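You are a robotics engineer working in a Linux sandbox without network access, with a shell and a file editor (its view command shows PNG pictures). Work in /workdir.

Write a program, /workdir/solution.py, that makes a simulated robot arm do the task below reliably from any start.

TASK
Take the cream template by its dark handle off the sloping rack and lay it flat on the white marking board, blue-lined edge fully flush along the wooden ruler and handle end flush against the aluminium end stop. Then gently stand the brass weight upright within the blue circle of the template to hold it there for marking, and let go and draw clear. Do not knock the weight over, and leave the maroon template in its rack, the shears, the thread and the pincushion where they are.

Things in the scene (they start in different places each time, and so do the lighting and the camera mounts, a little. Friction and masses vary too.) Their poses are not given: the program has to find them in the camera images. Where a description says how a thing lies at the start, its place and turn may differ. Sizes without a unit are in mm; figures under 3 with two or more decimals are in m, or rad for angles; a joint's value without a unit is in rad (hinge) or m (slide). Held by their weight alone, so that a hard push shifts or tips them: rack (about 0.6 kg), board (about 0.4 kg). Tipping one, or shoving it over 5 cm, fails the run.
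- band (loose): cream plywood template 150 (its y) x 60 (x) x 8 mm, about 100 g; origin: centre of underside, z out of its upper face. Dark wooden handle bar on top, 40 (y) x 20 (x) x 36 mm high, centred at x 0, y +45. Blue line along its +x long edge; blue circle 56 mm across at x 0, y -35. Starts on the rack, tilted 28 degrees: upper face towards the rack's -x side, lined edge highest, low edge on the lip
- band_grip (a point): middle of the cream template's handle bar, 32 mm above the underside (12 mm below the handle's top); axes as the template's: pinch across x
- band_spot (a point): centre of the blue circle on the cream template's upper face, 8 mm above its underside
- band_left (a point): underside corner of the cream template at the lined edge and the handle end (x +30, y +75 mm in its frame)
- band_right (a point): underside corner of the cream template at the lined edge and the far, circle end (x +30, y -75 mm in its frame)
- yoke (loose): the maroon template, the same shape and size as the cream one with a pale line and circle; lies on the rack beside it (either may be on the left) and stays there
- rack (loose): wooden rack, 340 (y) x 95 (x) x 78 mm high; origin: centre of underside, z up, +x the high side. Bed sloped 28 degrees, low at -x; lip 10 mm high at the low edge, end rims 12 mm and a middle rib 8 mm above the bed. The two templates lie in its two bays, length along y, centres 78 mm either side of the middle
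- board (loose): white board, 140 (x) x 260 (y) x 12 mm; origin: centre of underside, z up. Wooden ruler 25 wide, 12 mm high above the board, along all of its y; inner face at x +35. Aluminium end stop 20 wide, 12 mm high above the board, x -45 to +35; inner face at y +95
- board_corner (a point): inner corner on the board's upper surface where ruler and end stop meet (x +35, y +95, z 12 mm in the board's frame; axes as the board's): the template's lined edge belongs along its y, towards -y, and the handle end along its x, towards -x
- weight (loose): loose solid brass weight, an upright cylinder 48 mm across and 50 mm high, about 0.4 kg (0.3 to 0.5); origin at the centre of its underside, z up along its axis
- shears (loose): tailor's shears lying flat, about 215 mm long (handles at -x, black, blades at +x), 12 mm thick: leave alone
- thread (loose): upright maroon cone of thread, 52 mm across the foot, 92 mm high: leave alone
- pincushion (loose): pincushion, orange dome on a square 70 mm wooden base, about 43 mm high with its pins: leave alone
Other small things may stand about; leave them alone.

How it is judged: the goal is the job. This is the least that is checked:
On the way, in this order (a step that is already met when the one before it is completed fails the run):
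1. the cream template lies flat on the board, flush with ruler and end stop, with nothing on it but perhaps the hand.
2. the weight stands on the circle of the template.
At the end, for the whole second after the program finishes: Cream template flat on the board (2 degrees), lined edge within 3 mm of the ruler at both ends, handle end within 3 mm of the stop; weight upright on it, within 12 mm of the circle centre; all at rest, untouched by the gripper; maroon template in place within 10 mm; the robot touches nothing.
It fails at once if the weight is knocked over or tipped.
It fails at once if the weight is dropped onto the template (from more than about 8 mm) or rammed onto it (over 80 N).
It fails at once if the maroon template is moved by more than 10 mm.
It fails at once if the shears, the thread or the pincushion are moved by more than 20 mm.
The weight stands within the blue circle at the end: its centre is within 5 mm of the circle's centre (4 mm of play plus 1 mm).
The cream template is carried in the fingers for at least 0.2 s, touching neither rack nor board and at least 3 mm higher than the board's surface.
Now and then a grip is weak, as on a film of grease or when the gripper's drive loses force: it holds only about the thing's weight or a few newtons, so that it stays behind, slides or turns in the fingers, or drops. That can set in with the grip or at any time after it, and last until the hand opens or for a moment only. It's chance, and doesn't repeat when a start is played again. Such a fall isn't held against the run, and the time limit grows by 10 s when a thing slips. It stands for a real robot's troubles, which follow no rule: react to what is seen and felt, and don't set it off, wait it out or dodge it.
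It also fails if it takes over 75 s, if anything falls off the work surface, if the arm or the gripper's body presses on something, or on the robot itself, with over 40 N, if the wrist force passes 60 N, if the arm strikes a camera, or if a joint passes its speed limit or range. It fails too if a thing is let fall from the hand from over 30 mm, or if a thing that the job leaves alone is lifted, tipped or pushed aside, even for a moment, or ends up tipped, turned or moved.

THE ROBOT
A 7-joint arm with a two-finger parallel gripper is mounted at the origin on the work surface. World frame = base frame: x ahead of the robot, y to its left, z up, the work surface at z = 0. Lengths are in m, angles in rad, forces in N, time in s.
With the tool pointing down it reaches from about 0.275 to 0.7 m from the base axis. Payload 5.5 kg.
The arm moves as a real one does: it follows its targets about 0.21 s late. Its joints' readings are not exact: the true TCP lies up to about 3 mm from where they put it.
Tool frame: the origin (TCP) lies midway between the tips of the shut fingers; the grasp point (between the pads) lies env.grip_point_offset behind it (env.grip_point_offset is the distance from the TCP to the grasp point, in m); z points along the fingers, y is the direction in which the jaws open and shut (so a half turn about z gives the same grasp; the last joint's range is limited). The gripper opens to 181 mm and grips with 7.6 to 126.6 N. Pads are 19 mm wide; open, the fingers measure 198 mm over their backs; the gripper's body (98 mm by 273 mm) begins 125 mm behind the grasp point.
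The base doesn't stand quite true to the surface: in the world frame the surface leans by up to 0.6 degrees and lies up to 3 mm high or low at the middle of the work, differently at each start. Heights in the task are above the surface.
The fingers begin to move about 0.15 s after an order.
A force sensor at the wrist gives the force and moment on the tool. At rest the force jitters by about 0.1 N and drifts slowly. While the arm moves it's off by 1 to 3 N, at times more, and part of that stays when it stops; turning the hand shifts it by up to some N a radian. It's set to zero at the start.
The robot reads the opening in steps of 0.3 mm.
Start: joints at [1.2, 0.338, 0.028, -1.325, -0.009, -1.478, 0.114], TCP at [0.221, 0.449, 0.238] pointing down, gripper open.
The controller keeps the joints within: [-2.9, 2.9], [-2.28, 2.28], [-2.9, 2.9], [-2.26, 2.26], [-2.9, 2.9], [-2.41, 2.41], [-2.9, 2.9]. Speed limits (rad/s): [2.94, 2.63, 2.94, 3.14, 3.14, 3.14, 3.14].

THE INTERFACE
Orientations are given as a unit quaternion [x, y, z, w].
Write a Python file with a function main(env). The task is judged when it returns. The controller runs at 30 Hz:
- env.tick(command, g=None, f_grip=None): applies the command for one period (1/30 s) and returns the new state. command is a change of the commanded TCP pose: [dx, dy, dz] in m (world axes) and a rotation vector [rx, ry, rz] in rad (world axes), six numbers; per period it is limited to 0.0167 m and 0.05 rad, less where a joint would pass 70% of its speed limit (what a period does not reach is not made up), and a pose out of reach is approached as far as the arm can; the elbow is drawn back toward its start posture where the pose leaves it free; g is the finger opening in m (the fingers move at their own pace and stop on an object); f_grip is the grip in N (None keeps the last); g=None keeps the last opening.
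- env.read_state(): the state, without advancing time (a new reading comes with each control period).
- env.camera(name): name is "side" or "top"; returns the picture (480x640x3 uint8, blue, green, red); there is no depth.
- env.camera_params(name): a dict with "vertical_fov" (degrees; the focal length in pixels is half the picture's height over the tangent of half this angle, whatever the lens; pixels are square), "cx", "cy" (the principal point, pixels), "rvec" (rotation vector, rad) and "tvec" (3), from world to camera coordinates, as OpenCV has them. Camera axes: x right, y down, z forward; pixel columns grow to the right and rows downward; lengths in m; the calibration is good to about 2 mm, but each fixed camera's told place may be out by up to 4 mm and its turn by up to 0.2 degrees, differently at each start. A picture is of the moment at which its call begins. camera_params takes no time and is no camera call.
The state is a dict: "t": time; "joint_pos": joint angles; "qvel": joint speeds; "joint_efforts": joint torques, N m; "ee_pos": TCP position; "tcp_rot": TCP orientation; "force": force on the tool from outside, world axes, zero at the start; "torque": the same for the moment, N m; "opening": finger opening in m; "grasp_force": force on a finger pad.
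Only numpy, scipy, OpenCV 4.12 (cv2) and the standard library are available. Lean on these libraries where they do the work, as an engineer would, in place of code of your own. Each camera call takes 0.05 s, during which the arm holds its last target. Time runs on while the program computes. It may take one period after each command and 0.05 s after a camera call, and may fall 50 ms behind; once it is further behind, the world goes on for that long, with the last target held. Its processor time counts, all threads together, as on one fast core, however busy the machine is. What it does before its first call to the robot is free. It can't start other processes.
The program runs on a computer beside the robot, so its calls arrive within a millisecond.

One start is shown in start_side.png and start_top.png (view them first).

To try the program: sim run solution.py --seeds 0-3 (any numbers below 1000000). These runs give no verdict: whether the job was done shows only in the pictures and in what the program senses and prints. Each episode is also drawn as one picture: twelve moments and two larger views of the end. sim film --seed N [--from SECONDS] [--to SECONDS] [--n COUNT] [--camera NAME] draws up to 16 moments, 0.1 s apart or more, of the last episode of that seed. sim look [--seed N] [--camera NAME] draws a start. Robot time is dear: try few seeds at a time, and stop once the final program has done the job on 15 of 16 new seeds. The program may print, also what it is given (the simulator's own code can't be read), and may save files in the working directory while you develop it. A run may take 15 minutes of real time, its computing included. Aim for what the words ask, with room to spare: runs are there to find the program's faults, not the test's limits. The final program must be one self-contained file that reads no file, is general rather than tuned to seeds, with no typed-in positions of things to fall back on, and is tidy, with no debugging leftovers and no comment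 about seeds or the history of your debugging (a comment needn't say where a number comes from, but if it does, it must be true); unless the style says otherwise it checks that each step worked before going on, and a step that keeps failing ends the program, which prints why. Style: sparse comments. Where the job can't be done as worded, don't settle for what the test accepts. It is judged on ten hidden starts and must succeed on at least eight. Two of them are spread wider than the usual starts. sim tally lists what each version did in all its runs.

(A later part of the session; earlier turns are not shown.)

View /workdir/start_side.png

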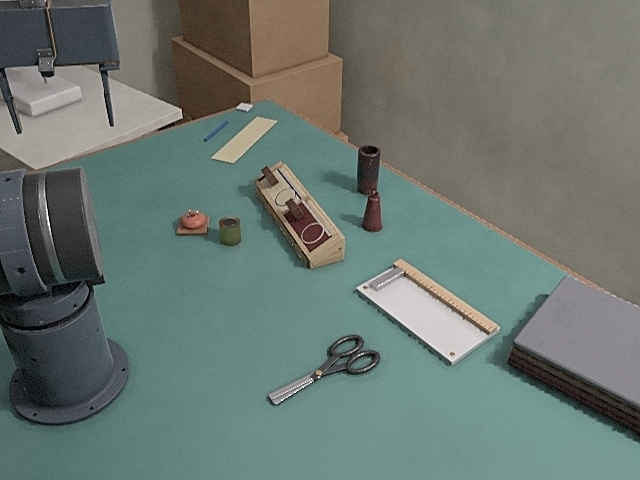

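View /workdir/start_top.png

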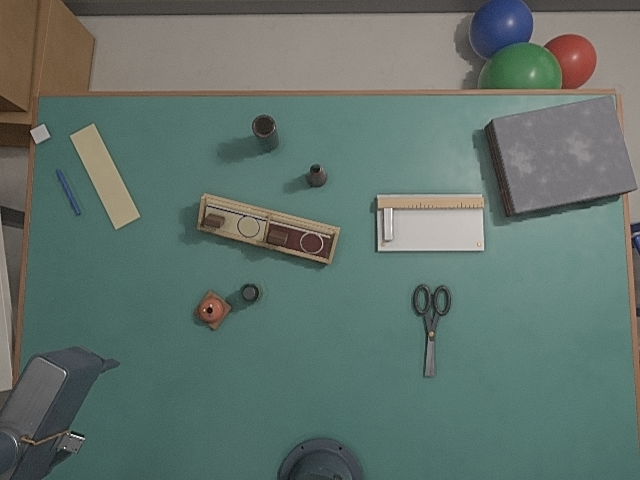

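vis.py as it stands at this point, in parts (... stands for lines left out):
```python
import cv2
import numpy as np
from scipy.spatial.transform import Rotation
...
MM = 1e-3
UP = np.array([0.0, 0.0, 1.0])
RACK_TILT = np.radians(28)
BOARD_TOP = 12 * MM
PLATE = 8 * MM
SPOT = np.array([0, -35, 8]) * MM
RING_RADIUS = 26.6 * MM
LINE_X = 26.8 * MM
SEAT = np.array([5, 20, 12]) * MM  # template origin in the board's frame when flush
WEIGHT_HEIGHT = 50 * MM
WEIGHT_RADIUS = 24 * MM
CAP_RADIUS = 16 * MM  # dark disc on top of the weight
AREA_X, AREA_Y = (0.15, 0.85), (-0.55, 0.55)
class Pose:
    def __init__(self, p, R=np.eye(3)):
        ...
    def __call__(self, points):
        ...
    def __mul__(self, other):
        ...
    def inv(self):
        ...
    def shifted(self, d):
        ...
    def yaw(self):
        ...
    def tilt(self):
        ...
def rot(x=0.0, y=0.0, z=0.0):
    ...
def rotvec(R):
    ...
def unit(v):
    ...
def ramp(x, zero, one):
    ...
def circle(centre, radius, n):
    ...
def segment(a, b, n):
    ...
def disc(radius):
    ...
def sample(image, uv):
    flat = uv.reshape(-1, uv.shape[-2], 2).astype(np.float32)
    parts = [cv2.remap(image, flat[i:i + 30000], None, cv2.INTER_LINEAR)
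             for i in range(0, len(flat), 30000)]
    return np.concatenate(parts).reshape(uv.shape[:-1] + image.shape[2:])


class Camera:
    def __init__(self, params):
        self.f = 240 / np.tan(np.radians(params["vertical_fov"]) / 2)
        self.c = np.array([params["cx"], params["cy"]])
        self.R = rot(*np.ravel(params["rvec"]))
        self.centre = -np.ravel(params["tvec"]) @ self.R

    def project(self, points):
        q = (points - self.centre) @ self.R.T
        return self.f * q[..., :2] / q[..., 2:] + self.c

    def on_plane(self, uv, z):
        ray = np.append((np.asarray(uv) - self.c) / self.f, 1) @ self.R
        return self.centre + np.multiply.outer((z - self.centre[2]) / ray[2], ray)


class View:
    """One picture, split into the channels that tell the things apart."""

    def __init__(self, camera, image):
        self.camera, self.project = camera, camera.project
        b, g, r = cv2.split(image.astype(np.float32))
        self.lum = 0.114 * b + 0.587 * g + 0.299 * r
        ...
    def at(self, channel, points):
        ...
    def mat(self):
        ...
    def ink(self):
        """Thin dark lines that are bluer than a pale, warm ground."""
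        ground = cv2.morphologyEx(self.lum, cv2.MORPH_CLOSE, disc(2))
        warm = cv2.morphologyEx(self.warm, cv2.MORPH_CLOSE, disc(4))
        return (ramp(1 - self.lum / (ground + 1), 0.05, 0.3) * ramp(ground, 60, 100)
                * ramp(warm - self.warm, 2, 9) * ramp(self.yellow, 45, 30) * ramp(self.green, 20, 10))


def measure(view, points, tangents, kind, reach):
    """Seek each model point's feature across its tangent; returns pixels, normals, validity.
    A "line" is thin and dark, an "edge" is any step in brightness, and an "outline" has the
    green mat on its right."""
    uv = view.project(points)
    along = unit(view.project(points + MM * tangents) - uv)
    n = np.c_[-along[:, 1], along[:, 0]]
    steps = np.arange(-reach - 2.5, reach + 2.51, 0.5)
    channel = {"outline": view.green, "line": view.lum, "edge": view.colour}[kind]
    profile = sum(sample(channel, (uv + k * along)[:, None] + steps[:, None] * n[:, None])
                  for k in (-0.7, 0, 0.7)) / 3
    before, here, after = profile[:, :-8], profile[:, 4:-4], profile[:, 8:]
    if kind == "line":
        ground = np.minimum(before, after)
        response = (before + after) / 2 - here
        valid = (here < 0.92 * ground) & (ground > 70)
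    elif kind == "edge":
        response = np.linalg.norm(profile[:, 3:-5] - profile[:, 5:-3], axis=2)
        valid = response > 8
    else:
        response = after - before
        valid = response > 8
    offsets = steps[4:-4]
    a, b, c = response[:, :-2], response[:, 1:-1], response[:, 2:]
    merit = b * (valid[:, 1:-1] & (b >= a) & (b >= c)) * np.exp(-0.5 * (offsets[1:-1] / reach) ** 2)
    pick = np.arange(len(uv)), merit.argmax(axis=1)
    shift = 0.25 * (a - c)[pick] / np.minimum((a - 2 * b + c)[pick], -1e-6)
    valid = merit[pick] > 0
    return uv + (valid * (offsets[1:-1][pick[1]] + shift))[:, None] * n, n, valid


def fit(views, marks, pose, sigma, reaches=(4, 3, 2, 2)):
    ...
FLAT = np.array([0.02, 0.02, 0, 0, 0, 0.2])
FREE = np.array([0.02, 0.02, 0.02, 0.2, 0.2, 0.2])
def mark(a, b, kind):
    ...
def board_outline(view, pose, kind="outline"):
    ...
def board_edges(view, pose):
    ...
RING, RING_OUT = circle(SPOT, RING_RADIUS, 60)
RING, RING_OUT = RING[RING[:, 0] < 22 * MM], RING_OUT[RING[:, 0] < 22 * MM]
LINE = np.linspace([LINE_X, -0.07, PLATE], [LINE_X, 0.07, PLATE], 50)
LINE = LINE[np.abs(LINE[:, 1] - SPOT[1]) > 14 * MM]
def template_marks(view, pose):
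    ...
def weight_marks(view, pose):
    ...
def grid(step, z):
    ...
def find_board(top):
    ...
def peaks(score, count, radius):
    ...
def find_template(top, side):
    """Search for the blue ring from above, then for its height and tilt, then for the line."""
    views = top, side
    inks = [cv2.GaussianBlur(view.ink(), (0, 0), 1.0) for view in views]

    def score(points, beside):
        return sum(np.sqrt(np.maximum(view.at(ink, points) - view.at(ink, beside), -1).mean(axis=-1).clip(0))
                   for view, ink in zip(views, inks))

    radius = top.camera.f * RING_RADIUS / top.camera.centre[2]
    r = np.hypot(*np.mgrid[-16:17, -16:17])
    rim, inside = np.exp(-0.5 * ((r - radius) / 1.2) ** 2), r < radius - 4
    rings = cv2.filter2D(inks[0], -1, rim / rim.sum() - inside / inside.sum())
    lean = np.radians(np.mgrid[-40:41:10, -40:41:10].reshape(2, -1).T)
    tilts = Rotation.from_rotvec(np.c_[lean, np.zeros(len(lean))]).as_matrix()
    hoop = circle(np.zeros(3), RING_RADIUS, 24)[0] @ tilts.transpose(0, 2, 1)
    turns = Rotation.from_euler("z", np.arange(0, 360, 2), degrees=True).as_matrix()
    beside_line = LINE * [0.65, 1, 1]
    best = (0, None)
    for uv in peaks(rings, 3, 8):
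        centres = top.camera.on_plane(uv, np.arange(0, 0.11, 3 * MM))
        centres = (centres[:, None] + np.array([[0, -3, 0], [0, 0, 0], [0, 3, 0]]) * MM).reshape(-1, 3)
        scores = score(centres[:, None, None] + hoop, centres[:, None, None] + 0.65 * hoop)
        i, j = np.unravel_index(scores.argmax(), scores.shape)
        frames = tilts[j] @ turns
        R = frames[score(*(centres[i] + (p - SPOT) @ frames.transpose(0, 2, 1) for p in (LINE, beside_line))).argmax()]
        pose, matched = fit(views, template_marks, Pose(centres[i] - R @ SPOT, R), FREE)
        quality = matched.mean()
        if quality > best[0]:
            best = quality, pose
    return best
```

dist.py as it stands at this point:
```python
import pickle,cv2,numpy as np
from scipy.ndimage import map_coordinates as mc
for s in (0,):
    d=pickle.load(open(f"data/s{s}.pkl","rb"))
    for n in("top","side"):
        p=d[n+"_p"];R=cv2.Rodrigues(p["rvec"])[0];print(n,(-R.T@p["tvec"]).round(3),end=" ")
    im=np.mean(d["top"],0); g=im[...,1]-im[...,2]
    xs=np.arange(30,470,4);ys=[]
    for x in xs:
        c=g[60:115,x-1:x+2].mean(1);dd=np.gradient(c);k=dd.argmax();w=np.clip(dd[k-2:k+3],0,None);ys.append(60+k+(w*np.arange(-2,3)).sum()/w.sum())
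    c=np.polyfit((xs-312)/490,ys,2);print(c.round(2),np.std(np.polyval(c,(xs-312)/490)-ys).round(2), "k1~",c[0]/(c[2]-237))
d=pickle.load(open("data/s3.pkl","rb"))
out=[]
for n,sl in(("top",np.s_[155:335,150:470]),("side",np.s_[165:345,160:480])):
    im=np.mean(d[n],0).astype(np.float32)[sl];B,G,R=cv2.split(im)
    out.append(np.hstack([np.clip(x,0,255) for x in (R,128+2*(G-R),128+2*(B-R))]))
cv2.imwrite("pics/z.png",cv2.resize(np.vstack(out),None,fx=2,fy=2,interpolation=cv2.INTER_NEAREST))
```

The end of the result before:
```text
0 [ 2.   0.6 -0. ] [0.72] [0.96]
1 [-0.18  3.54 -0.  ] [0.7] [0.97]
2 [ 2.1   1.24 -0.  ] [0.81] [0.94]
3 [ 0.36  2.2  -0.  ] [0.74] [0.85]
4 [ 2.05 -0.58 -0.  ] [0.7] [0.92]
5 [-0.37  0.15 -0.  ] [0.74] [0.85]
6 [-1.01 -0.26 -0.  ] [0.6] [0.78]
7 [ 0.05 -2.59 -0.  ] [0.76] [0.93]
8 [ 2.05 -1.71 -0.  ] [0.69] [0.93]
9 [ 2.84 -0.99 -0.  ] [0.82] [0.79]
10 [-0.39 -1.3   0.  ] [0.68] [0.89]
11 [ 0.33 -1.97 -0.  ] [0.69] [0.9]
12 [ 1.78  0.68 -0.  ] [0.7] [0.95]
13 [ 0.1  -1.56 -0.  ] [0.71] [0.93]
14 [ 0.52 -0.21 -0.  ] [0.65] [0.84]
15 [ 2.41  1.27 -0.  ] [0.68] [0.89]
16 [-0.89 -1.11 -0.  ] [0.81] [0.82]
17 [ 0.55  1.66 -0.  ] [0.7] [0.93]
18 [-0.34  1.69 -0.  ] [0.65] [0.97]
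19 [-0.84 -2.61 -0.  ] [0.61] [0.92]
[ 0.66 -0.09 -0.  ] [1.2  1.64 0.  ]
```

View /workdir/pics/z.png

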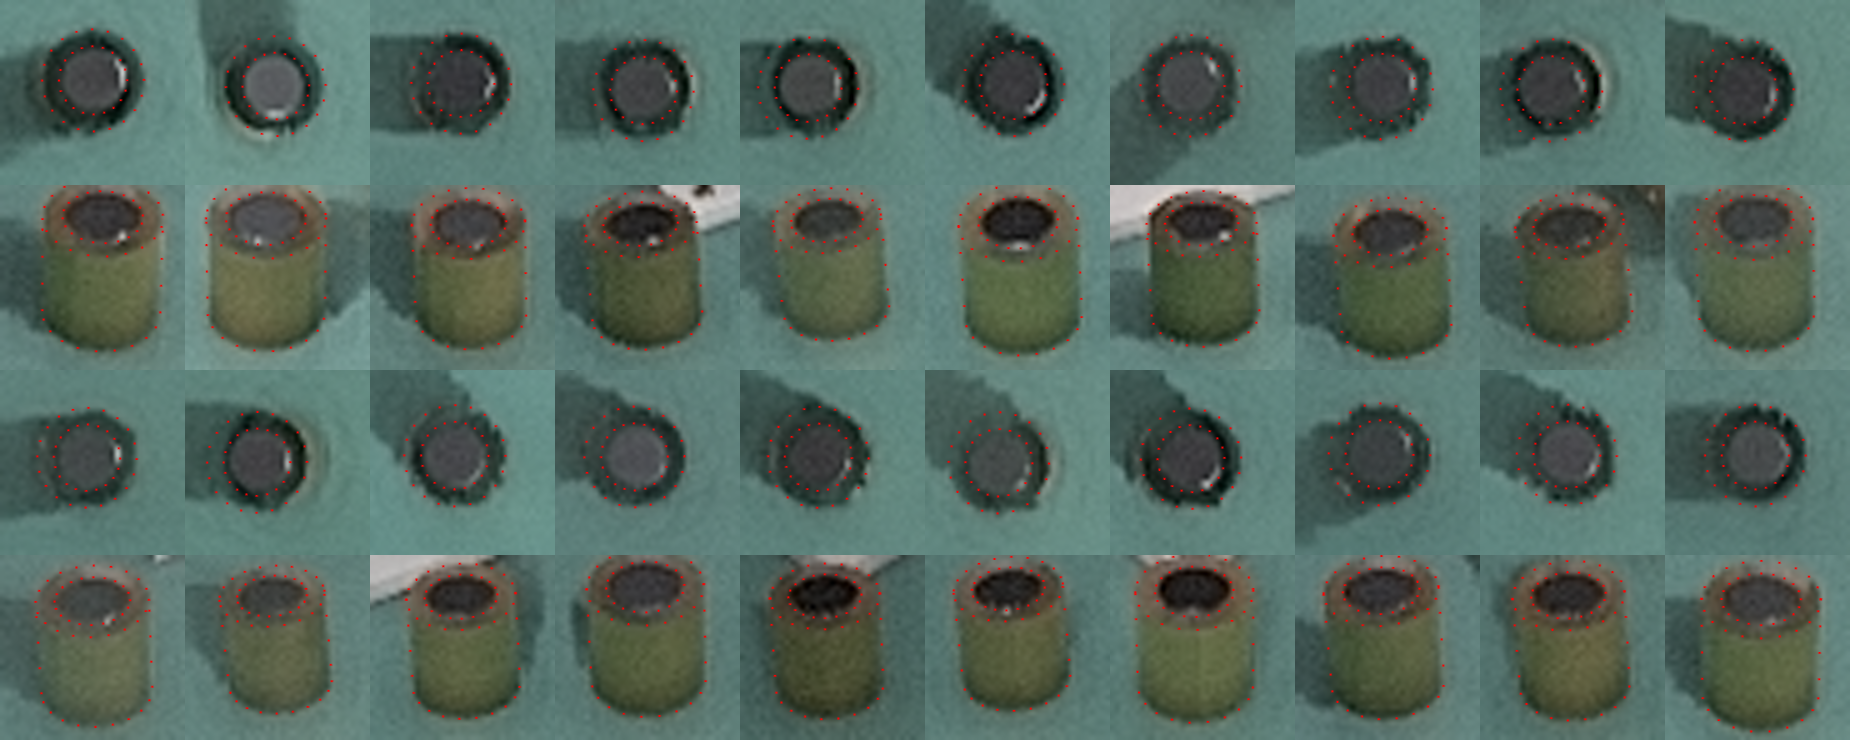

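```bash
cd /workdir; cat > solution.py <<'E'
"""Seat the cream template against ruler and end stop, then stand the weight on its circle.

Poses of things are in the cameras' frame, whose z = 0 is the surface under the board. The
robot's frame differs by some millimetres, so all fine moves are relative, or end by touch.
"""
import cv2
import numpy as np
from scipy.spatial.transform import Rotation

cv2.setNumThreads(1)

MM = 1e-3
UP = np.array([0.0, 0.0, 1.0])
LEVEL = np.array([1.0, 1.0, 0.0])
RATE = 30
AREA_X, AREA_Y = (0.05, 0.95), (-0.65, 0.65)

RACK_TILT = np.radians(28)
BOARD_TOP = 12 * MM
PLATE = 8 * MM
SPOT = np.array([0, -35, 8]) * MM
RING_RADIUS = 26.6 * MM  # to the middle of the stroke
LINE_X = 26.8 * MM
SEAT = np.array([5, 20, 12]) * MM  # the flush template's origin in the board's frame
WEIGHT_HEIGHT = 50 * MM
WEIGHT_RADIUS = 24 * MM
CAP_RADIUS = 15.3 * MM  # the dark disc on top of the weight

HANDLE_GRIP = np.array([0, 42, 32]) * MM
WEIGHT_GRIP = 32 * MM
JAWS_ALONG_X = np.array([[0.0, 1, 0], [1, 0, 0], [0, 0, -1]])
LIGHT, FIRM = 8.0, 30.0  # a light grip slides before a touchdown can press hard
CLEAR_HEIGHT = 0.17
MAX_TRIES = 4
LATE = 55.0


class Retry(Exception):
    """A step went wrong, and may be tried again after a fresh look."""


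class GiveUp(Exception):
    pass


# ---------------------------------------------------------------- geometry

class Pose:
    def __init__(self, p, R=np.eye(3)):
        self.p, self.R = np.array(p, float), R

    def __call__(self, points):
        return np.asarray(points) @ self.R.T + self.p

    def __mul__(self, other):
        return Pose(self(other.p), self.R @ other.R)

    def inv(self):
        return Pose(-self.p @ self.R, self.R.T)

    def shifted(self, d):
        return Pose(self.p + d, self.R)

    def at_height(self, z):
        return Pose([*self.p[:2], z], self.R)

    @property
    def yaw(self):
        return np.arctan2(-self.R[0, 1], self.R[1, 1])

    @property
    def tilt(self):
        return np.arccos(np.clip(self.R[2, 2], -1, 1))


def rot(x=0.0, y=0.0, z=0.0):
    return Rotation.from_rotvec([x, y, z]).as_matrix()


def rotvec(R):
    return Rotation.from_matrix(R).as_rotvec()


def wrap(angle):
    return (angle + np.pi) % (2 * np.pi) - np.pi


def azimuth(v):
    return np.arctan2(v[1], v[0])


def norm(v):
    return np.linalg.norm(v, axis=-1)


def unit(v):
    return v / norm(v)[..., None]


def ramp(x, zero, one):
    return np.clip((x - zero) / (one - zero), 0, 1)


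def circle(n):
    a = np.arange(n) * 2 * np.pi / n
    return np.c_[np.cos(a), np.sin(a), np.zeros(n)]


def lattice(xs, ys, zs=(0.0,)):
    return np.stack(np.meshgrid(xs, ys, zs, indexing="ij"), axis=-1).reshape(-1, 3)


def area(step):
    xs, ys = np.arange(*AREA_X, step), np.arange(*AREA_Y, step)
    return lattice(xs, ys).reshape(len(xs), len(ys), 3)


def within(pose, points, x, y):
    q = pose.inv()(points) / MM
    return (x[0] < q[..., 0]) & (q[..., 0] < x[1]) & (y[0] < q[..., 1]) & (q[..., 1] < y[1])


def on_board(board, points, margin=0):
    return within(board, points, (-70 - margin, 70 + margin), (-130 - margin, 130 + margin))


def support_height(board, template, points):
    height = BOARD_TOP * on_board(board, points)
    if template is not None and template.tilt < 0.05:
        height = np.where(within(template, points, (-30, 30), (-75, 75)), template.p[2] + PLATE, height)
    return height


def seat_gaps(board, template):
    """Gaps to the ruler at both ends of the lined edge, and to the stop at both corners."""
    corners = (board.inv() * template)(np.array([[30, 75, 0], [30, -75, 0], [-30, 75, 0]]) * MM)
    return np.r_[35 * MM - corners[:2, 0], 95 * MM - corners[::2, 1]]


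# ---------------------------------------------------------------- pictures

def disc(radius):
    return cv2.getStructuringElement(cv2.MORPH_ELLIPSE, (2 * radius + 1,) * 2)


def sample(image, uv):
    rows = uv.reshape(-1, uv.shape[-2], 2).astype(np.float32)
    parts = [cv2.remap(image, rows[i:i + 30000], None, cv2.INTER_LINEAR)
             for i in range(0, len(rows), 30000)]
    return np.concatenate(parts).reshape(uv.shape[:-1] + image.shape[2:])


def peaks(score, count, radius):
    score = score.astype(np.float32)
    for _ in range(count):
        where = cv2.minMaxLoc(score)[3]
        cv2.circle(score, where, radius, float(score.min()), -1)
        yield where


class Camera:
    def __init__(self, params):
        self.f = 240 / np.tan(np.radians(params["vertical_fov"]) / 2)
        self.c = np.array([params["cx"], params["cy"]])
        self.R = rot(*np.ravel(params["rvec"]))
        self.centre = -np.ravel(params["tvec"]) @ self.R

    def project(self, points):
        q = (points - self.centre) @ self.R.T
        return self.f * q[..., :2] / q[..., 2:] + self.c

    def at_heights(self, uv, z):
        ray = np.append((np.asarray(uv) - self.c) / self.f, 1) @ self.R
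        return self.centre + np.outer((z - self.centre[2]) / ray[2], ray)


class View:
    """One picture, split into the channels that tell the things apart."""

    def __init__(self, camera, image):
        self.camera, self.project = camera, camera.project
        b, g, r = cv2.split(image.astype(np.float32))
        self.lum = 0.114 * b + 0.587 * g + 0.299 * r
        self.green, self.warm, self.yellow = g - r, r - b, g - b
        self.colour = cv2.merge([self.lum, 2 * self.green, 2 * self.yellow])

    def at(self, channel, points):
        return sample(channel, self.project(points))

    def across(self, points, tangents):
        along = unit(self.project(points + MM * tangents) - self.project(points))
        return np.c_[-along[:, 1], along[:, 0]]

    def mat(self):
        return ramp(self.green / (cv2.blur(self.lum, (3, 3)) + 20), 0.06, 0.16)

    def ink(self):
        """Thin dark lines that are bluer than a pale, warm ground."""
        ground = cv2.morphologyEx(self.lum, cv2.MORPH_CLOSE, disc(2))
        warm = cv2.morphologyEx(self.warm, cv2.MORPH_CLOSE, disc(4))
        ink = (ramp(1 - self.lum / (ground + 1), 0.05, 0.3) * ramp(ground, 60, 100)
               * ramp(warm - self.warm, 2, 9) * ramp(self.yellow, 45, 30) * ramp(self.green, 20, 10))
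        return cv2.GaussianBlur(ink, (0, 0), 1.0)


def measure(view, points, tangents, kind, reach):
    """Seek each model point's feature across its tangent; returns pixels, normals, validity.
    A "line" is thin and dark, an "edge" is any step in colour, and an "outline" has the
    green mat on its right."""
    uv, n = view.project(points), view.across(points, tangents)
    along = np.c_[n[:, 1], -n[:, 0]]
    steps = np.arange(-reach - 2.5, reach + 2.51, 0.5)
    channel = {"outline": view.green, "line": view.lum, "edge": view.colour}[kind]
    profile = sum(sample(channel, (uv + k * along)[:, None] + steps[:, None] * n[:, None])
                  for k in (-0.7, 0, 0.7)) / 3
    before, here, after = profile[:, :-8], profile[:, 4:-4], profile[:, 8:]
    if kind == "line":
        ground = np.minimum(before, after)
        response = (before + after) / 2 - here
        valid = (here < 0.92 * ground) & (ground > 60)
    else:
        response = norm(profile[:, 3:-5] - profile[:, 5:-3]) if kind == "edge" else after - before
        valid = response > 8
    offsets = steps[5:-5]
    a, b, c = response[:, :-2], response[:, 1:-1], response[:, 2:]
    merit = b * (valid[:, 1:-1] & (b >= a) & (b >= c)) * np.exp(-0.5 * (offsets / reach) ** 2)
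    best = np.arange(len(uv)), merit.argmax(axis=1)
    shift = offsets[best[1]] + 0.25 * (a - c)[best] / np.minimum((a - 2 * b + c)[best], -1e-6)
    valid = merit[best] > 0
    return uv + (valid * shift)[:, None] * n, n, valid


SHIFT = np.array([0.02, 0.02, 0, 0, 0, 0])
FLAT = np.array([0.02, 0.02, 0, 0, 0, 0.2])
FREE = np.array([0.02, 0.02, 0.02, 0.2, 0.2, 0.2])
RACKED = np.array([0.02, 0.02, 0.02, 0, 0, 0.2])
HELD = np.array([0.005, 0.005, 0.0005, 0.2, 0.005, 0.005])


def fit(views, marks, pose, sigma, reaches=(4, 3, 2, 2)):
    """Refine a pose on its marks, with sigma the prior spread of its six freedoms in its own
    frame. Returns the pose and the share of the marks that matched."""
    start, x = pose, np.zeros(6)
    sigma = np.maximum(sigma, 1e-7)
    for reach in reaches:
        found = [(view, points, *measure(view, pose(points), tangents @ pose.R.T, kind, reach))
                 for view in views for points, tangents, kind in marks(view, pose)]
        for _ in range(3):
            H, g, matched = np.diag(sigma ** -2.0), -x / sigma ** 2, []
            for view, points, target, n, valid in found:
                uv = view.project(pose(points))
                error = np.sum((target - uv) * n, axis=1)
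                nudged = view.project(pose(points + 1e-5 * np.eye(3)[:, None]))
                slope = np.sum((nudged - uv) * n, axis=2).T / 1e-5
                J = np.c_[slope, np.cross(points, slope)]
                w = valid / (1 + (error / (0.2 * reach)) ** 2) / 0.6 ** 2
                H, g = H + (J.T * w) @ J, g + (J.T * w) @ error
                matched.append(valid & (np.abs(error) < 0.7))
            x = x + np.linalg.solve(H, g)
            pose = start * Pose(x[:3], rot(*x[3:]))
    return pose, np.concatenate(matched).mean()


def stroke(a, b, kind):
    """Marks along a straight stretch given in mm."""
    d = np.subtract(b, a)
    count = int(norm(d) / 5)
    return np.linspace(a, b, count) * MM, np.tile(unit(d), (count, 1)), kind


# ---------------------------------------------------------------- the board

def board_outline(view, pose, kind="outline"):
    """Of the board's, ruler's and stop's edges, those that this camera sees against the mat."""
    eye = pose.inv()(view.camera.centre) / MM
    near, left, right = 12 * (eye[0] > -70), 12 * (eye[1] < 130), 12 * (eye[1] > -130)
    far = (60, 24) if 60 - eye[0] > 10 / 12 * eye[2] else (70, 12 * (eye[0] < 70))
    stop = (115, 24) if 115 - eye[1] > 15 / 12 * eye[2] else (130, left)
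    return [stroke([-70, 120, near], [-70, -120, near], kind),
            stroke([-60, -130, right], [28, -130, right], kind),
            stroke([far[0], -120, far[1]], [far[0], 120, far[1]], kind),
            stroke([20, *stop], [-40, *stop], kind)]


def board_edges(view, pose):
    marks = board_outline(view, pose, "edge")
    return marks + [(points + BOARD_TOP * UP, tangents, kind)
                    for points, tangents, kind in marks if points[0, 2] == 0]


def fit_board(view, guess):
    pose, matched = fit([view], board_outline, guess, FLAT, (7, 5, 3, 2))
    return fit([view], board_edges, pose, FLAT, (1.5, 1, 1))[0], matched


def find_board(top):
    step, half = 6, 28
    cells = area(step * MM)
    mat = top.mat()
    wood = ramp(top.warm / (top.lum + 20), 0.08, 0.2)
    white = (1 - mat) * (1 - wood) * ramp(top.lum, 80, 130)
    plan = top.at(cv2.merge([white, wood, mat]), cells + BOARD_TOP * UP)
    span = np.arange(-half, half + 1) * step * MM
    patch = lattice(span, span).reshape(len(span), len(span), 3)
    found = []
    for yaw in np.radians(np.arange(-180, 180, 6)):
        turned = Pose(np.zeros(3), rot(z=yaw))
        parts = [within(turned, patch, (-70, 35), (-130, 130)), within(turned, patch, (35, 60), (-130, 130)),
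                 on_board(turned, patch, 15) & ~on_board(turned, patch)]
        kernel = cv2.merge([(part / part.sum()).astype(np.float32) for part in parts])
        _, score, _, (j, i) = cv2.minMaxLoc(cv2.matchTemplate(plan, kernel, cv2.TM_CCORR))
        found.append((score, turned.shifted(cells[i + half, j + half])))
    return fit_board(top, max(found, key=lambda f: f[0])[1])


# ---------------------------------------------------------------- the template

RING_OUT = circle(60)[circle(60)[:, 0] < 0.82]  # without the stretch where ring and line merge
RING = SPOT + RING_RADIUS * RING_OUT
LINE = np.linspace([LINE_X, -0.07, PLATE], [LINE_X, 0.07, PLATE], 50)
LINE = LINE[np.abs(LINE[:, 1] - SPOT[1]) > 14 * MM]
LINE_MARKS = LINE, np.tile([0, 1, 0], (len(LINE), 1)), "line"
BESIDE_RING, BESIDE_LINE = SPOT + 0.65 * (RING - SPOT), LINE * [0.65, 1, 1]


def template_marks(view, pose):
    return [(RING, np.cross(UP, RING_OUT), "line"), LINE_MARKS]


def plate_marks(view, pose):
    """What the top camera still sees of the template when the weight hides the ring."""
    return [LINE_MARKS, stroke([-30, 70, 8], [-30, -5, 8], "edge"), stroke([-27, -75, 8], [24, -75, 8], "edge"),
            stroke([-8, 25, 44], [8, 25, 44], "edge"), stroke([-8, 65, 44], [8, 65, 44], "edge")]


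def ink_score(inks, on, beside):
    return sum(np.sqrt((view.at(ink, on) - view.at(ink, beside)).mean(axis=-1).clip(0))
               for view, ink in inks)


def find_template(top, side):
    """Search for the blue ring from above, then for its height and tilt, then for the line."""
    inks = [(view, view.ink()) for view in (top, side)]
    radius = top.camera.f * RING_RADIUS / top.camera.centre[2]
    r = np.hypot(*np.mgrid[-16:17, -16:17])
    rim, inside = np.exp(-0.5 * ((r - radius) / 1.2) ** 2), r < radius - 4
    rings = cv2.filter2D(inks[0][1], -1, rim / rim.sum() - inside / inside.sum())
    leans = np.radians(np.arange(-40, 41, 10))
    tilts = Rotation.from_rotvec(lattice(leans, leans)).as_matrix()
    hoops = RING_RADIUS * circle(24) @ tilts.transpose(0, 2, 1)
    turns = Rotation.from_euler("z", np.arange(0, 360, 2), degrees=True).as_matrix()
    found = []
    for uv in peaks(rings, 4, 5):
        centres = top.camera.at_heights(uv, np.arange(0, 0.11, 3 * MM))
        centres = (centres[:, None] + lattice([0], [-3 * MM, 0, 3 * MM])).reshape(-1, 1, 1, 3)
        scores = ink_score(inks, centres + hoops, centres + 0.65 * hoops)
        i, j = np.unravel_index(scores.argmax(), scores.shape)
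        centre, frames = centres[i].ravel(), tilts[j] @ turns
        lines = [centre + (points - SPOT) @ frames.transpose(0, 2, 1) for points in (LINE, BESIDE_LINE)]
        R = frames[ink_score(inks, *lines).argmax()]
        found.append(fit([top, side], template_marks, Pose(centre - R @ SPOT, R), FREE, (4, 3, 2, 2, 2)))
    return max(found, key=lambda f: f[1])


def find_held_template(side, expected):
    """The template in the fingers, which may have turned or slid between the pads."""
    inks = [(side, side.ink())]
    shifts = lattice(np.arange(-12, 13, 3), [-4, 0, 4], np.arange(-12, 4, 3)) * MM @ expected.R.T
    found = []
    for pitch in np.radians(np.arange(-12, 85, 4)):
        pose = expected * Pose(HANDLE_GRIP, rot(x=pitch)) * Pose(-HANDLE_GRIP)
        on, beside = (pose(np.vstack(p)) + shifts[:, None] for p in ((RING, LINE), (BESIDE_RING, BESIDE_LINE)))
        scores = ink_score(inks, on, beside) - 4 * np.abs(shifts @ expected.R[:, 2])
        found.append((scores.max(), pose.shifted(shifts[scores.argmax()])))
    return fit([side], template_marks, max(found, key=lambda f: f[0])[1], HELD)


# ---------------------------------------------------------------- the weight

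def weight_marks(view, pose):
    eye = pose.inv()(view.camera.centre)
    toward, out = unit(eye * LEVEL), circle(40)
    around, front = np.cross(UP, out), out @ toward > 0.1
    marks = [(WEIGHT_HEIGHT * UP + r * out, around, "edge") for r in (CAP_RADIUS, WEIGHT_RADIUS)]
    if norm(eye[:2]) > 0.6 * eye[2]:
        marks.append((WEIGHT_RADIUS * out[front], around[front], "edge"))
        for flank in np.outer([-1, 1], np.cross(UP, toward)) * WEIGHT_RADIUS / MM:
            marks.append(stroke(flank, flank + 50 * UP, "edge"))
    return marks


def fit_weight(views, guess, span=10):
    """The upright weight at the height of the guess, within span mm of it."""
    steps = np.arange(-span, span + 0.1, 1.25) * MM
    places = guess + lattice(steps, steps)
    score = 0
    for view in views:
        for points, tangents, _ in weight_marks(view, Pose(guess)):
            uv, n = view.project(places[:, None] + points), 0.6 * view.across(guess + points, tangents)
            score += np.sqrt(norm(sample(view.colour, uv + n) - sample(view.colour, uv - n))).sum(axis=1)
    pose, matched = fit(views, weight_marks, Pose(places[score.argmax()]), SHIFT, (1.5, 1, 1))
    return pose.p, matched


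def find_weight(top, side, board, template):
    """A yellowish body in the side picture under a dark, grey cap in both."""
    cells = area(4 * MM)
    cells[..., 2] = support_height(board, template, cells)
    brass = ramp(side.yellow / (side.lum + 20), 0.08, 0.2) * ramp(side.lum, 170, 135)
    score = side.at(cv2.blur(brass, (15, 11)), cells + 12 * MM * UP)
    for view, size in (top, (9, 9)), (side, (9, 5)):
        cap = ramp(np.abs(view.warm), 30, 12) * ramp(view.lum, 150, 100)
        score = score * view.at(cv2.blur(cap, size), cells + WEIGHT_HEIGHT * UP)
    found = [fit_weight([top, side], cells[i, j]) for j, i in peaks(score, 3, 6)]
    return max(found, key=lambda f: f[1])


class FloorPlan:
    """Room around each place on the surface, for carrying the weight low."""

    STEP = 4 * MM

    def __init__(self, top, board, weight):
        cells = area(self.STEP)
        free = top.at(top.mat(), cells + 15 * MM * UP) > 0.3
        free |= on_board(board, cells, 8) | (norm((cells - weight) * LEVEL) < WEIGHT_RADIUS + 12 * MM)
        for x, y in ((35, 60), (-130, 130)), ((-45, 35), (95, 115)), ((-5, 15), (45, 85)):
            free &= ~within(board, cells, x, y)
        self.distance = cv2.distanceTransform(free.astype(np.uint8), cv2.DIST_L2, 5) * self.STEP

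    def room(self, points):
        return sample(self.distance, (points[..., 1::-1] - [AREA_Y[0], AREA_X[0]]) / self.STEP)

    def route(self, start, goal):
        """The shortest way with one bend and room for weight and fingers, or None."""
        bends = np.vstack([(start + goal) / 2, lattice(np.arange(0.3, 0.66, 0.015), np.arange(-0.45, 0.45, 0.015))])
        bends = bends[(0.32 < norm(bends)) & (norm(bends) < 0.68)]
        ways = np.concatenate([np.linspace(end, bends, 50, axis=1) for end in (start, goal)], axis=1)
        needed = min(50 * MM, self.room(np.array([start, goal])).min() - 2 * MM)
        length = norm((bends - start) * LEVEL) + norm((bends - goal) * LEVEL)
        length[self.room(ways).min(axis=1) < max(needed, 36 * MM)] = np.inf
        best = length.argmin()
        return np.array([start, bends[best], goal]) if length[best] < norm(goal - start) + 0.25 else None


# ---------------------------------------------------------------- the arm

def wrist_turn(hand):
    """Roughly the last joint's angle for a hand that points down."""
    return wrap(azimuth(hand.R[:, 1]) - azimuth(hand.p) + np.pi / 2)


def easier_grip(grip, *things):
    """Of a grip and its half turn, the one that turns the wrist less at these poses."""
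    return min((grip, grip * Pose(np.zeros(3), rot(z=np.pi))),
               key=lambda g: max(abs(wrist_turn(thing * g)) for thing in things))


class Arm:
    """All hand poses are those of the grasp point."""

    def __init__(self, env):
        self.env = env
        self.state = env.read_state()
        self.tip = Pose(env.grip_point_offset * UP)
        self.target = self.home = self.hand

    @property
    def hand(self):
        tcp = Pose(self.state["ee_pos"], Rotation.from_quat(self.state["tcp_rot"]).as_matrix())
        return tcp * self.tip.inv()

    def step(self, target=None, opening=None, grip=None):
        target = target or self.target
        old, new = self.target * self.tip, target * self.tip
        self.state = self.env.tick(np.r_[new.p - old.p, rotvec(new.R @ old.R.T)], opening, grip)
        self.target = target

    def wait(self, seconds):
        """Hold still; returns the mean force."""
        forces = []
        for _ in range(round(seconds * RATE)):
            self.step()
            forces.append(self.state["force"])
        return np.mean(forces, axis=0)

    def move(self, goal, speed=0.4, stop=None):
        """Straight to the goal, turning the way the wrist can. False if stop() cut it short."""
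        start = self.target
        a, b = (azimuth(pose.p) + wrist_turn(pose) for pose in (start, goal))
        lean = rotvec(rot(z=a - b) @ goal.R @ start.R.T)
        cruise = max(norm(goal.p - start.p) / speed, (abs(b - a) + norm(lean)) / 1.2, 0.1)
        pace = np.convolve(np.ones(int(np.ceil(cruise * RATE))), np.ones(9))
        for u in np.cumsum(pace) / pace.sum():
            self.step(Pose(start.p + u * (goal.p - start.p), rot(z=u * (b - a)) @ rot(*u * lean) @ start.R))
            if stop and stop():
                return False
        return True

    def settle(self):
        """Wait for the arm to arrive, and make up whatever the controller cut from the way."""
        goal = self.target
        for _ in range(3):
            self.wait(0.3)
            for _ in range(12):
                if norm(self.hand.p - goal.p) < 2.5 * MM and norm(rotvec(self.hand.R @ goal.R.T)) < 0.008:
                    return
                self.step()
            self.target = self.hand
            self.move(goal, 0.1)
        raise Retry("the arm does not reach its target")

    def creep(self, direction, distance, force, speed=5 * MM, blind=0.0):
        """Edge along until something resists with this force; False if nothing does."""
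        start, zero = self.hand.p, self.wait(0.1)
        felt = 0
        for _ in range(round((distance / speed + 0.2) * RATE)):
            self.step(self.target.shifted(direction * speed / RATE))
            push = (zero - self.state["force"]) @ direction
            felt = felt + 1 if push > force and (self.hand.p - start) @ direction > blind else 0
            if felt >= 2 or push > 3 * force:
                return True
        return False

    def touch_down(self, distance, force):
        touched = self.creep(-UP, distance, force)
        self.step(self.target.at_height(self.hand.p[2]))
        self.wait(0.15)
        return touched

    def jaws(self, opening, speed=0.06):
        now = self.state["opening"]
        for g in np.linspace(now, opening, int(abs(opening - now) / speed * RATE) + 2):
            self.step(opening=g)
        self.wait(0.25)

    def pinch(self, width):
        self.step(grip=LIGHT)
        self.jaws(width - 4 * MM)
        self.step(opening=0.0)
        if not self.holds(width):
            raise Retry("the fingers closed on %.0f mm, not %.0f" % (self.state["opening"] / MM, width / MM))

    def holds(self, width):
        return abs(self.state["opening"] - width) < 3 * MM

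    def release(self, width):
        self.jaws(width + 4 * MM, 0.03)
        self.step(opening=width + 28 * MM)
        self.wait(0.25)

    def reach(self, grasp, opening):
        """Come over the grasp and down along the fingers."""
        self.step(opening=opening, grip=LIGHT)
        above = grasp.shifted(-0.09 * grasp.R[:, 2])
        self.move(above.at_height(max(above.p[2], 0.14)))
        self.move(above)
        self.settle()
        zero = self.state["force"]
        if not self.move(grasp, 0.12, stop=lambda: norm(self.state["force"] - zero) > 12):
            self.move(above)
            raise Retry("the fingers met something on the way down")
        self.settle()

    def withdraw(self):
        """Open, back out along the fingers and return to where the cameras see past the arm."""
        if self.state["grasp_force"] > 1 or self.state["opening"] < 18 * MM:
            self.release(max(self.state["opening"], 20 * MM))
        if self.target.p[2] < 0.13:
            self.move(self.target.shifted(-self.target.R[:, 2] * max(0.14 - self.target.p[2], 0.05)), 0.25)
        self.move(self.home, 0.45)
        self.wait(0.2)


# ---------------------------------------------------------------- the job

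class Job:
    def __init__(self, env):
        self.env, self.arm = env, Arm(env)
        self.cameras = {name: Camera(env.camera_params(name)) for name in ("top", "side")}
        self.board = self.template = self.weight = self.weight_home = self.plan = None
        self.to_robot = np.zeros(3)

    def look(self, name):
        return View(self.cameras[name], self.env.camera(name))

    def align_cameras(self, top, side, from_top, from_side):
        """Shift both cameras so that they agree on the board, each trusted across its line of sight."""
        H, g = np.diag([0, 0, 2.0]), np.zeros(3)
        for view, pose in (top, from_top), (side, from_side):
            sight = unit(pose.p - view.camera.centre)
            across = np.eye(3) - np.outer(sight, sight)
            H, g = H + across, g + across @ pose.p
        agreed = np.linalg.solve(H, g) * LEVEL
        top.camera.centre += agreed - from_top.p
        side.camera.centre += agreed - from_side.p
        return Pose(agreed, from_top.R)

    def survey(self):
        top, side = self.look("top"), self.look("side")
        board, matched = fit_board(top, self.board) if self.board else (None, 0)
        if matched < 0.6:
            board, matched = find_board(top)
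        if matched < 0.4:
            raise Retry("the board is not in sight")
        self.board = board if self.board else self.align_cameras(top, side, board, fit_board(side, board)[0])

        known = self.template if self.template and self.is_seated(3 * MM) else None
        self.weight, matched = find_weight(top, side, self.board, known)
        if matched < 0.55:
            raise Retry("the weight is not seen standing")
        if self.weight_home is None:
            self.weight_home = self.weight
        if known and self.weight[2] > BOARD_TOP:
            self.template, matched = fit([top], plate_marks, known, FLAT, (3, 2, 1.5, 1))
        else:
            self.template, matched = self.locate_template(top, side)
        if matched < 0.5:
            self.template = None
            raise Retry("the cream template is not seen face up")
        self.plan = FloorPlan(top, self.board, self.weight)

    def locate_template(self, top, side):
        pose, matched = find_template(top, side)
        level = Pose(pose.p, rot(z=pose.yaw))
        racked = level * Pose(np.zeros(3), rot(y=-RACK_TILT))
        if norm(rotvec(racked.R @ pose.R.T)) < 0.13 and pose.p[2] > 30 * MM:
            return fit([top, side], template_marks, racked, RACKED, (3, 2, 2))
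        if pose.tilt < 0.1 and on_board(self.board, pose.p) and abs(pose.p[2] - BOARD_TOP) < 3.5 * MM:
            pose, matched = fit([top], template_marks, level.at_height(BOARD_TOP), FLAT, (3, 2, 1.5))
            seen, agree = fit([side], template_marks, pose, SHIFT, (3, 2, 1.5))
            if agree > 0.5:
                side.camera.centre += pose.p - seen.p
        return pose, matched

    def is_seated(self, tolerance):
        flat = self.template.tilt < 0.01 and abs(self.template.p[2] - BOARD_TOP) < MM
        return flat and np.abs(seat_gaps(self.board, self.template)).max() < tolerance

    def weight_error(self):
        return norm(self.weight - self.template(SPOT))

    def see_held_template(self, grip):
        """The template's pose, and how far it has turned from the given grip."""
        if not self.arm.holds(20 * MM):
            raise Retry("the template slipped out of the fingers")
        expected = self.arm.hand * grip.inv()
        pose, matched = find_held_template(self.look("side"), expected)
        if matched < 0.35:
            return expected, 0.0
        return pose, rotvec(expected.R.T @ pose.R)[0]

    def take_template(self, grip):
        arm, template = self.arm, self.template
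        if template.tilt > np.radians(50):
            raise GiveUp("the template lies too steeply to be taken by its handle")
        # Aiming uphill makes the closing fingers push the template off the lip, not into it.
        uphill = (UP - template.R[2, 2] * template.R[:, 2]) * 8 * MM
        grasp = (template * grip).shifted(uphill)
        arm.reach(grasp, 54 * MM)
        arm.pinch(20 * MM)
        arm.step(grip=FIRM)
        arm.move(grasp.shifted(32 * MM * template.R[:, 2] + uphill), 0.12)
        arm.wait(0.3)
        if abs(self.see_held_template(grip)[1]) > 0.08:
            arm.step(grip=LIGHT)
            arm.move(grasp.shifted(2 * MM * template.R[:, 2]), 0.04)
            arm.wait(0.2)
            raise Retry("the template turned in the fingers as it was lifted")

    def lay_down_askew(self, seen):
        """Stand a dangling template's low end on the board and swing it flat about that end."""
        arm = self.arm
        end = min(([0, y, 0] for y in (-75 * MM, 75 * MM)), key=lambda point: seen(point)[2])
        flat = self.board * Pose(SEAT + [-20 * MM, -15 * MM, 0])
        arm.move(arm.target.shifted((flat(end) - seen(end)) * LEVEL), 0.2)
        arm.step(grip=LIGHT)
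        arm.move(arm.target.shifted((flat(end) - seen(end)) * UP), 0.08)
        lever, swing = arm.hand.p - seen(end), rotvec(flat.R @ seen.R.T)
        lever = seen.R @ (HANDLE_GRIP - end)
        pivot, zero = arm.target.p - lever, arm.state["force"]
        for u in np.linspace(0, 1, 15 + int(norm(swing) * 40)):
            arm.step(Pose(pivot + rot(*u * swing) @ lever + 2 * MM * UP, arm.target.R))
            if norm(arm.state["force"] - zero) > 10:
                break
        arm.wait(0.2)
        arm.touch_down(10 * MM, 2.5)

    def seat_template(self):
        arm, board = self.arm, self.board
        seat = board * Pose(SEAT)
        grip = easier_grip(Pose(HANDLE_GRIP, JAWS_ALONG_X), self.template, seat)
        self.take_template(grip)

        def dropped():
            return not arm.holds(20 * MM)

        landing = seat * Pose([-10 * MM, -10 * MM, 0])
        over = (landing * grip).shifted(32 * MM * UP)
        if not on_board(board, self.template.p):
            over = over.at_height(CLEAR_HEIGHT)
            arm.move(Pose(arm.target.p, rot(z=self.template.yaw) @ grip.R).at_height(CLEAR_HEIGHT), 0.3, dropped)
        if not dropped():
            arm.move(over, 0.35, dropped)
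        arm.settle()
        seen, turned = self.see_held_template(grip)
        if abs(turned) < 0.08:
            arm.move((landing * grip).shifted(16 * MM * UP), 0.2, dropped)
            arm.settle()
            seen, turned = self.see_held_template(grip)
        if abs(turned) >= 0.08:
            self.lay_down_askew(seen)
            raise Retry("the template turned in the fingers")

        arm.step(grip=LIGHT)
        upright = Pose(seen.p, rot(z=seen.yaw)) if abs(turned) < 0.025 else seen
        arm.move((landing * upright.inv() * arm.hand).shifted(9 * MM * UP), 0.05)
        arm.wait(0.15)
        arm.touch_down(16 * MM, 2.0)
        if dropped():
            raise Retry("the template slipped out of the fingers")
        lying, matched = fit([self.look("side")], template_marks, landing, FLAT, (6, 4, 2, 2))
        if matched < 0.4:
            raise Retry("the template is not lying where it was put")
        hand = arm.hand
        self.to_robot = board.R[:, 0] * ((hand.p - lying(HANDLE_GRIP)) @ board.R[:, 0])

        # Just off the board, so that only the stop and the ruler push back.
        arm.move(hand.shifted(2.5 * MM * UP), 0.02)
        arm.step(grip=FIRM)
        arm.move((seat * Pose(np.array([-4, -4, 2]) * MM)) * lying.inv() * hand, 0.03)
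        arm.wait(0.3)
        for direction in board.R[:, 1], board.R[:, 0]:
            arm.creep(direction, 7.5 * MM, 1.0, blind=1.5 * MM)
            arm.wait(0.2)
        arm.release(20 * MM)

    def weight_grasp(self, destination):
        """Jaws across the side camera's sight, unless something stands in the fingers' way."""
        def hand(place, heading):
            return Pose(place + WEIGHT_GRIP * UP, rot(z=heading) @ JAWS_ALONG_X)

        best = azimuth(destination - self.cameras["side"].centre) - np.pi / 2
        fingers = lattice([-0.05, -0.04, 0.04, 0.05], [-0.01, 0.01])
        turn = max(np.radians(np.arange(-75, 91, 15)), key=lambda turn: min(
            self.plan.room(Pose(self.weight, rot(z=best + turn))(fingers)).min(), 15 * MM) - MM * abs(turn))
        if self.weight[2] > BOARD_TOP:
            turn = 0.0
        return hand(self.weight, best + turn).shifted(self.to_robot), hand(destination, best).R

    def weight_route(self, destination):
        """Waypoints of the weight's foot, low so that a slip leaves it standing."""
        def entry(place):
            return place + self.board.R @ [-45 * MM, -20 * MM, 0] if place[2] > BOARD_TOP else place

        height = BOARD_TOP + PLATE + 11 * MM
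        if norm(destination - self.weight) < 0.04:
            way = [self.weight, destination]
        else:
            route = self.plan.route(entry(self.weight), entry(destination))
            way = [self.weight, *(route if route is not None else []), destination]
            height = height if route is not None else 0.125
        return [point * LEVEL + height * UP for point in way]

    def move_weight(self, destination):
        arm = self.arm
        grasp, R = self.weight_grasp(destination)
        way = self.weight_route(destination)
        arm.reach(grasp, 78 * MM)
        unloaded = arm.wait(0.1)
        arm.pinch(2 * WEIGHT_RADIUS)
        arm.step(grip=FIRM)
        foot, matched = fit_weight([self.look("side")], self.weight)
        offset = arm.hand.p - (foot if matched > 0.5 else self.weight)

        def lost():
            return not arm.holds(2 * WEIGHT_RADIUS)

        def set_down():
            arm.step(grip=LIGHT + 2)
            arm.touch_down(arm.hand.p[2] - offset[2] + 5 * MM, 2.0)
            if lost():
                raise Retry("the weight slipped out of the fingers")

        def sight():
            """The weight's foot if it has kept its place in the fingers; else set it down."""
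            arm.settle()
            if lost():
                raise Retry("the weight slipped out of the fingers")
            expected = arm.hand.p - offset
            foot, matched = fit_weight([self.look("side")], expected, 20)
            if norm(foot - expected) > 8 * MM or matched < 0.4:
                set_down()
                raise Retry("the weight slid in the fingers")
            return foot

        arm.move(Pose(way[0] + offset, grasp.R), 0.1, lost)
        sight()
        dense = np.vstack([np.linspace(a, b, 40) for a, b in zip(way, way[1:])])
        brink = np.argmax(on_board(self.board, dense, 40))
        for k in sorted({brink, *range(39, len(dense), 40)}):
            if norm(dense[k] + offset - arm.target.p) > 3 * MM:
                if not arm.move(Pose(dense[k] + offset, R), 0.2, lost):
                    raise Retry("the weight slipped out of the fingers")
                if k == brink:
                    sight()
        foot = sight()

        for _ in range(3):
            arm.move(arm.hand.shifted(destination - foot + 8 * MM * UP), 0.08)
            arm.wait(0.2)
            set_down()
            foot, matched = fit_weight([self.look("side")], destination)
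            if matched < 0.4 or norm(foot - destination) < 1.5 * MM or destination[2] < BOARD_TOP:
                break
        arm.release(2 * WEIGHT_RADIUS)

    def next_step(self, tries):
        """What is left to do. A redo is worth less once it has been tried or time is short."""
        late = self.env.read_state()["t"] > LATE
        loaded = self.weight[2] > BOARD_TOP
        if not self.is_seated(2.5 * MM if late or loaded or tries.get("seat the template", 0) > 1 else 1.5 * MM):
            if on_board(self.board, self.weight, 20):
                return "clear the weight away", lambda: self.move_weight(self.weight_home)
            return "seat the template", self.seat_template
        if self.weight_error() > (4 * MM if late else 3 * MM):
            return "stand the weight on the circle", lambda: self.move_weight(self.template(SPOT))
        return None, None

    def run(self):
        tries = {}
        while True:
            name = "look"
            try:
                self.survey()
                name, step = self.next_step(tries)
                if step is None:
                    return
                if tries.get(name, 0) >= MAX_TRIES:
                    raise GiveUp("could not %s in %d tries" % (name, MAX_TRIES))
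                step()
            except Retry as trouble:
                print("%.1f s, trying to %s: %s" % (self.env.read_state()["t"], name, trouble))
                if name == "look" and tries.get(name, 0) >= MAX_TRIES:
                    raise GiveUp(trouble)
            tries[name] = tries.get(name, 0) + 1
            self.arm.withdraw()


def main(env):
    job = Job(env)
    try:
        job.run()
    except GiveUp as reason:
        print("Stopped:", reason)
        return
    print("Done: gaps at ruler and stop %s mm, weight %.1f mm off centre"
          % (np.round(seat_gaps(job.board, job.template) / MM, 1), job.weight_error() / MM))
E
cat > dbg_tail.py <<'E'

# ======== debug wrapper
import pickle,sys,traceback
_main=main
class Spy:
    def __init__(s,env): s.e=env;s.grip_point_offset=env.grip_point_offset;s.log=[];s.pics=[];s.hook=None
    def read_state(s): return s.e.read_state()
    def camera_params(s,n): return s.e.camera_params(n)
    def camera(s,n):
        st=s.e.read_state();im=s.e.camera(n);s.pics.append((n,sys._getframe(2).f_code.co_name,st,im,JOB.cameras[n].centre.copy()));return im
    def tick(s,c,g=None,f=None):
        if s.hook: c,g,f=s.hook(s,c,g,f)
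        st=s.e.tick(c,g,f);fr=sys._getframe(2)
        tag=fr.f_back.f_code.co_name+"."+fr.f_code.co_name
        s.log.append((tag,st,(JOB.arm.target*JOB.arm.tip).p,np.zeros(3)))
        if np.linalg.norm(st["force"])>22 and st["t"]-getattr(s,"lt",0)>1: s.lt=st["t"];print("  FORCE",tag,round(st["t"],2),st["force"])
        return st
def _w(o,n,fmt):
    f=getattr(o,n) if o else globals()[n]
    def g(*a,**k):
        r=f(*a,**k);print("  %.1f"%JOB.arm.state["t"],n,fmt(a,r));return r
    setattr(o,n,g) if o else globals().__setitem__(n,g)
_w(Job,"survey",lambda a,r:"board %s %.1f tmpl %s tilt %.1f gaps %s w %s err %.1f"%(a[0].board.p*1e3,np.degrees(a[0].board.yaw),a[0].template.p*1e3,np.degrees(a[0].template.tilt),seat_gaps(a[0].board,a[0].template)*1e3,a[0].weight*1e3,a[0].weight_error()*1e3))
_w(None,"find_held_template",lambda a,r:"%s %s m %.2f"%((a[1].inv()*r[0]).p*1e3,np.degrees(rotvec(a[1].R.T@r[0].R)),r[1]))
_w(Arm,"creep",lambda a,r:"%s %s F %s"%(a[1],r,a[0].state["force"]))
_fw=fit_weight
def fit_weight(v,g,span=10):
    r=_fw(v,g,span)
    if len(v)==1: print("  %.1f"%JOB.arm.state["t"],"weight",(r[0]-g)*1e3,"m %.2f"%r[1])
    return r
_ji=Job.__init__
def _i(s,e):
    global JOB
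    JOB=s;_ji(s,e)
Job.__init__=_i
HOOK=None
def main(env):
    np.set_printoptions(precision=1,suppress=True,linewidth=200)
    s=Spy(env);s.hook=HOOK;P=[env.camera_params(n) for n in("top","side")]
    key="%08x"%(hash(tuple(np.ravel(P[0]["tvec"]).tolist()))&0xffffffff)
    try: _main(s)
    finally:
        print("  key",key,"to_robot",JOB.to_robot*1e3)
        pickle.dump(dict(log=s.log,pics=s.pics,cams=P),open("/workdir/data/run_%s.pkl"%key,"wb"))
E
cat > t6.py <<'E'
import pickle,time,numpy as np
from solution import *
np.set_printoptions(precision=1,suppress=True,linewidth=200)
class E:
    grip_point_offset=.0115
    def __init__(s,d): s.d=d
    def read_state(s): return s.d["s"]
    def camera(s,n): return s.d[n][0]
    def camera_params(s,n): return s.d[n+"_p"]
import solution
for s in range(20):
    e=E(pickle.load(open(f"data/s{s}.pkl","rb")));j=Job(e);t=time.time();j.survey();t=time.time()-t
    V=j.look("top"),j.look("side")
    spot=(j.board*Pose(SEAT))(SPOT);g,R=j.weight_grasp(spot)
    print(s,"%.2f"%t,j.template.p*1e3,np.degrees([j.template.yaw,j.template.tilt]),"%.2f %.2f"%(j.locate_template(*V)[1],find_weight(*V,j.board,None)[1]),j.weight*1e3,"turn %.0f"%np.degrees(rotvec(g.R@R.T)[2]),(np.array(j.weight_route(spot))*1e3).round()[2:4].tolist())
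E
python3 t6.py
```

```text
0 0.55 [605.9 274.3  46.8] [15.1 28. ] 0.96 0.88 [ 485.3 -141.8    0. ] turn 0 [[551.0, -174.0, 31.0], [616.0, -207.0, 31.0]]
1 0.52 [ 632.9 -192.4   44. ] [ 0.1 28. ] 0.78 0.78 [ 502.3 -142.6    0. ] turn 0 [[500.0, 49.0, 31.0], [497.0, 241.0, 31.0]]
2 0.47 [624.1 174.8  47. ] [-1. 28.] 0.97 0.83 [483.2 -33.5   0. ] turn 0 [[465.0, -150.0, 31.0], [500.0, -297.0, 31.0]]
3 0.52 [592.5 -71.6  45.8] [20.8 28. ] 0.84 0.85 [411.8 101.8   0. ] turn 0 [[457.0, 165.0, 31.0], [503.0, 228.0, 31.0]]
4 0.51 [ 505.1 -141.5   45.6] [-13.4  28. ] 0.91 0.88 [409.2 128.4   0. ] turn 0 [[486.0, 157.0, 31.0], [564.0, 186.0, 31.0]]
5 0.53 [572.8 285.7  48.2] [15.6 28. ] 0.88 0.84 [430.4 -93.6   0. ] turn 0 [[540.0, -165.0, 31.0], [600.0, -265.0, 31.0]]
6 0.55 [ 581.6 -103.6   42.3] [-7.4 28. ] 0.96 0.76 [450.5  59.3  -0. ] turn 0 [[456.0, 141.0, 31.0], [461.0, 223.0, 31.0]]
7 0.58 [ 587.2 -115.3   41.9] [-19.  28.] 0.98 0.79 [441.9 -17.3  -0. ] turn 0 [[455.0, 113.0, 31.0], [467.0, 243.0, 31.0]]
8 0.57 [520.8 176.4  42.8] [-6.6 28. ] 0.97 0.76 [411.9 133.8  -0. ] turn 0 [[390.0, -90.0, 31.0], [616.0, -260.0, 31.0]]
9 0.60 [ 587.2 -242.    46.2] [-10.9  28. ] 0.97 0.72 [434.1 -46.7   0. ] turn 0 [[496.0, 73.0, 31.0], [558.0, 192.0, 31.0]]
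10 0.55 [ 512.8 -315.4   41.8] [-22.3  28. ] 0.90 0.89 [437.5  18.8  -0. ] turn 0 [[491.0, 94.0, 31.0], [545.0, 168.0, 31.0]]
11 0.56 [460.5   2.5  43.1] [-36.9  28. ] 0.97 0.87 [414.4 181.8  -0. ] turn 0 []
12 0.58 [ 574.3 -188.    48.4] [-33.7  28. ] 0.90 0.82 [467.1  57.2   0. ] turn 0 [[469.0, 143.0, 31.0], [470.0, 229.0, 31.0]]
13 0.54 [ 519.2 -296.1   42.7] [-12.4  28. ] 0.98 0.84 [433.9 -66.3  -0. ] turn 0 [[447.0, 46.0, 31.0], [461.0, 158.0, 31.0]]
14 0.55 [681.2 -43.9  46.1] [-1.9 28. ] 0.97 0.80 [467.1  53.    0. ] turn 0 [[500.0, 128.0, 31.0], [533.0, 203.0, 31.0]]
15 0.54 [551.8 103.8  45.4] [-10.7  28. ] 0.97 0.80 [415.4 127.9   0. ] turn 0 []
16 0.54 [ 551.1 -375.8   45. ] [-23.1  28. ] 0.98 0.91 [ 484.1 -110.4   -0. ] turn 0 [[514.0, -36.0, 31.0], [543.0, 38.0, 31.0]]
17 0.52 [537.1 245.6  47.1] [ 3.2 28. ] 0.95 0.85 [420.1   0.3   0. ] turn 0 [[405.0, -105.0, 31.0], [442.0, -251.0, 31.0]]
18 0.48 [556.3 155.8  46.6] [ 8.5 28. ] 0.95 0.76 [446.5  10.9   0. ] turn 0 [[420.0, -75.0, 31.0], [468.0, -219.0, 31.0]]
19 0.49 [ 537.9 -248.7   41.8] [-7.4 28. ] 0.99 0.82 [424.3 -84.   -0. ] turn 0 [[459.0, 72.0, 31.0], [495.0, 229.0, 31.0]]
```

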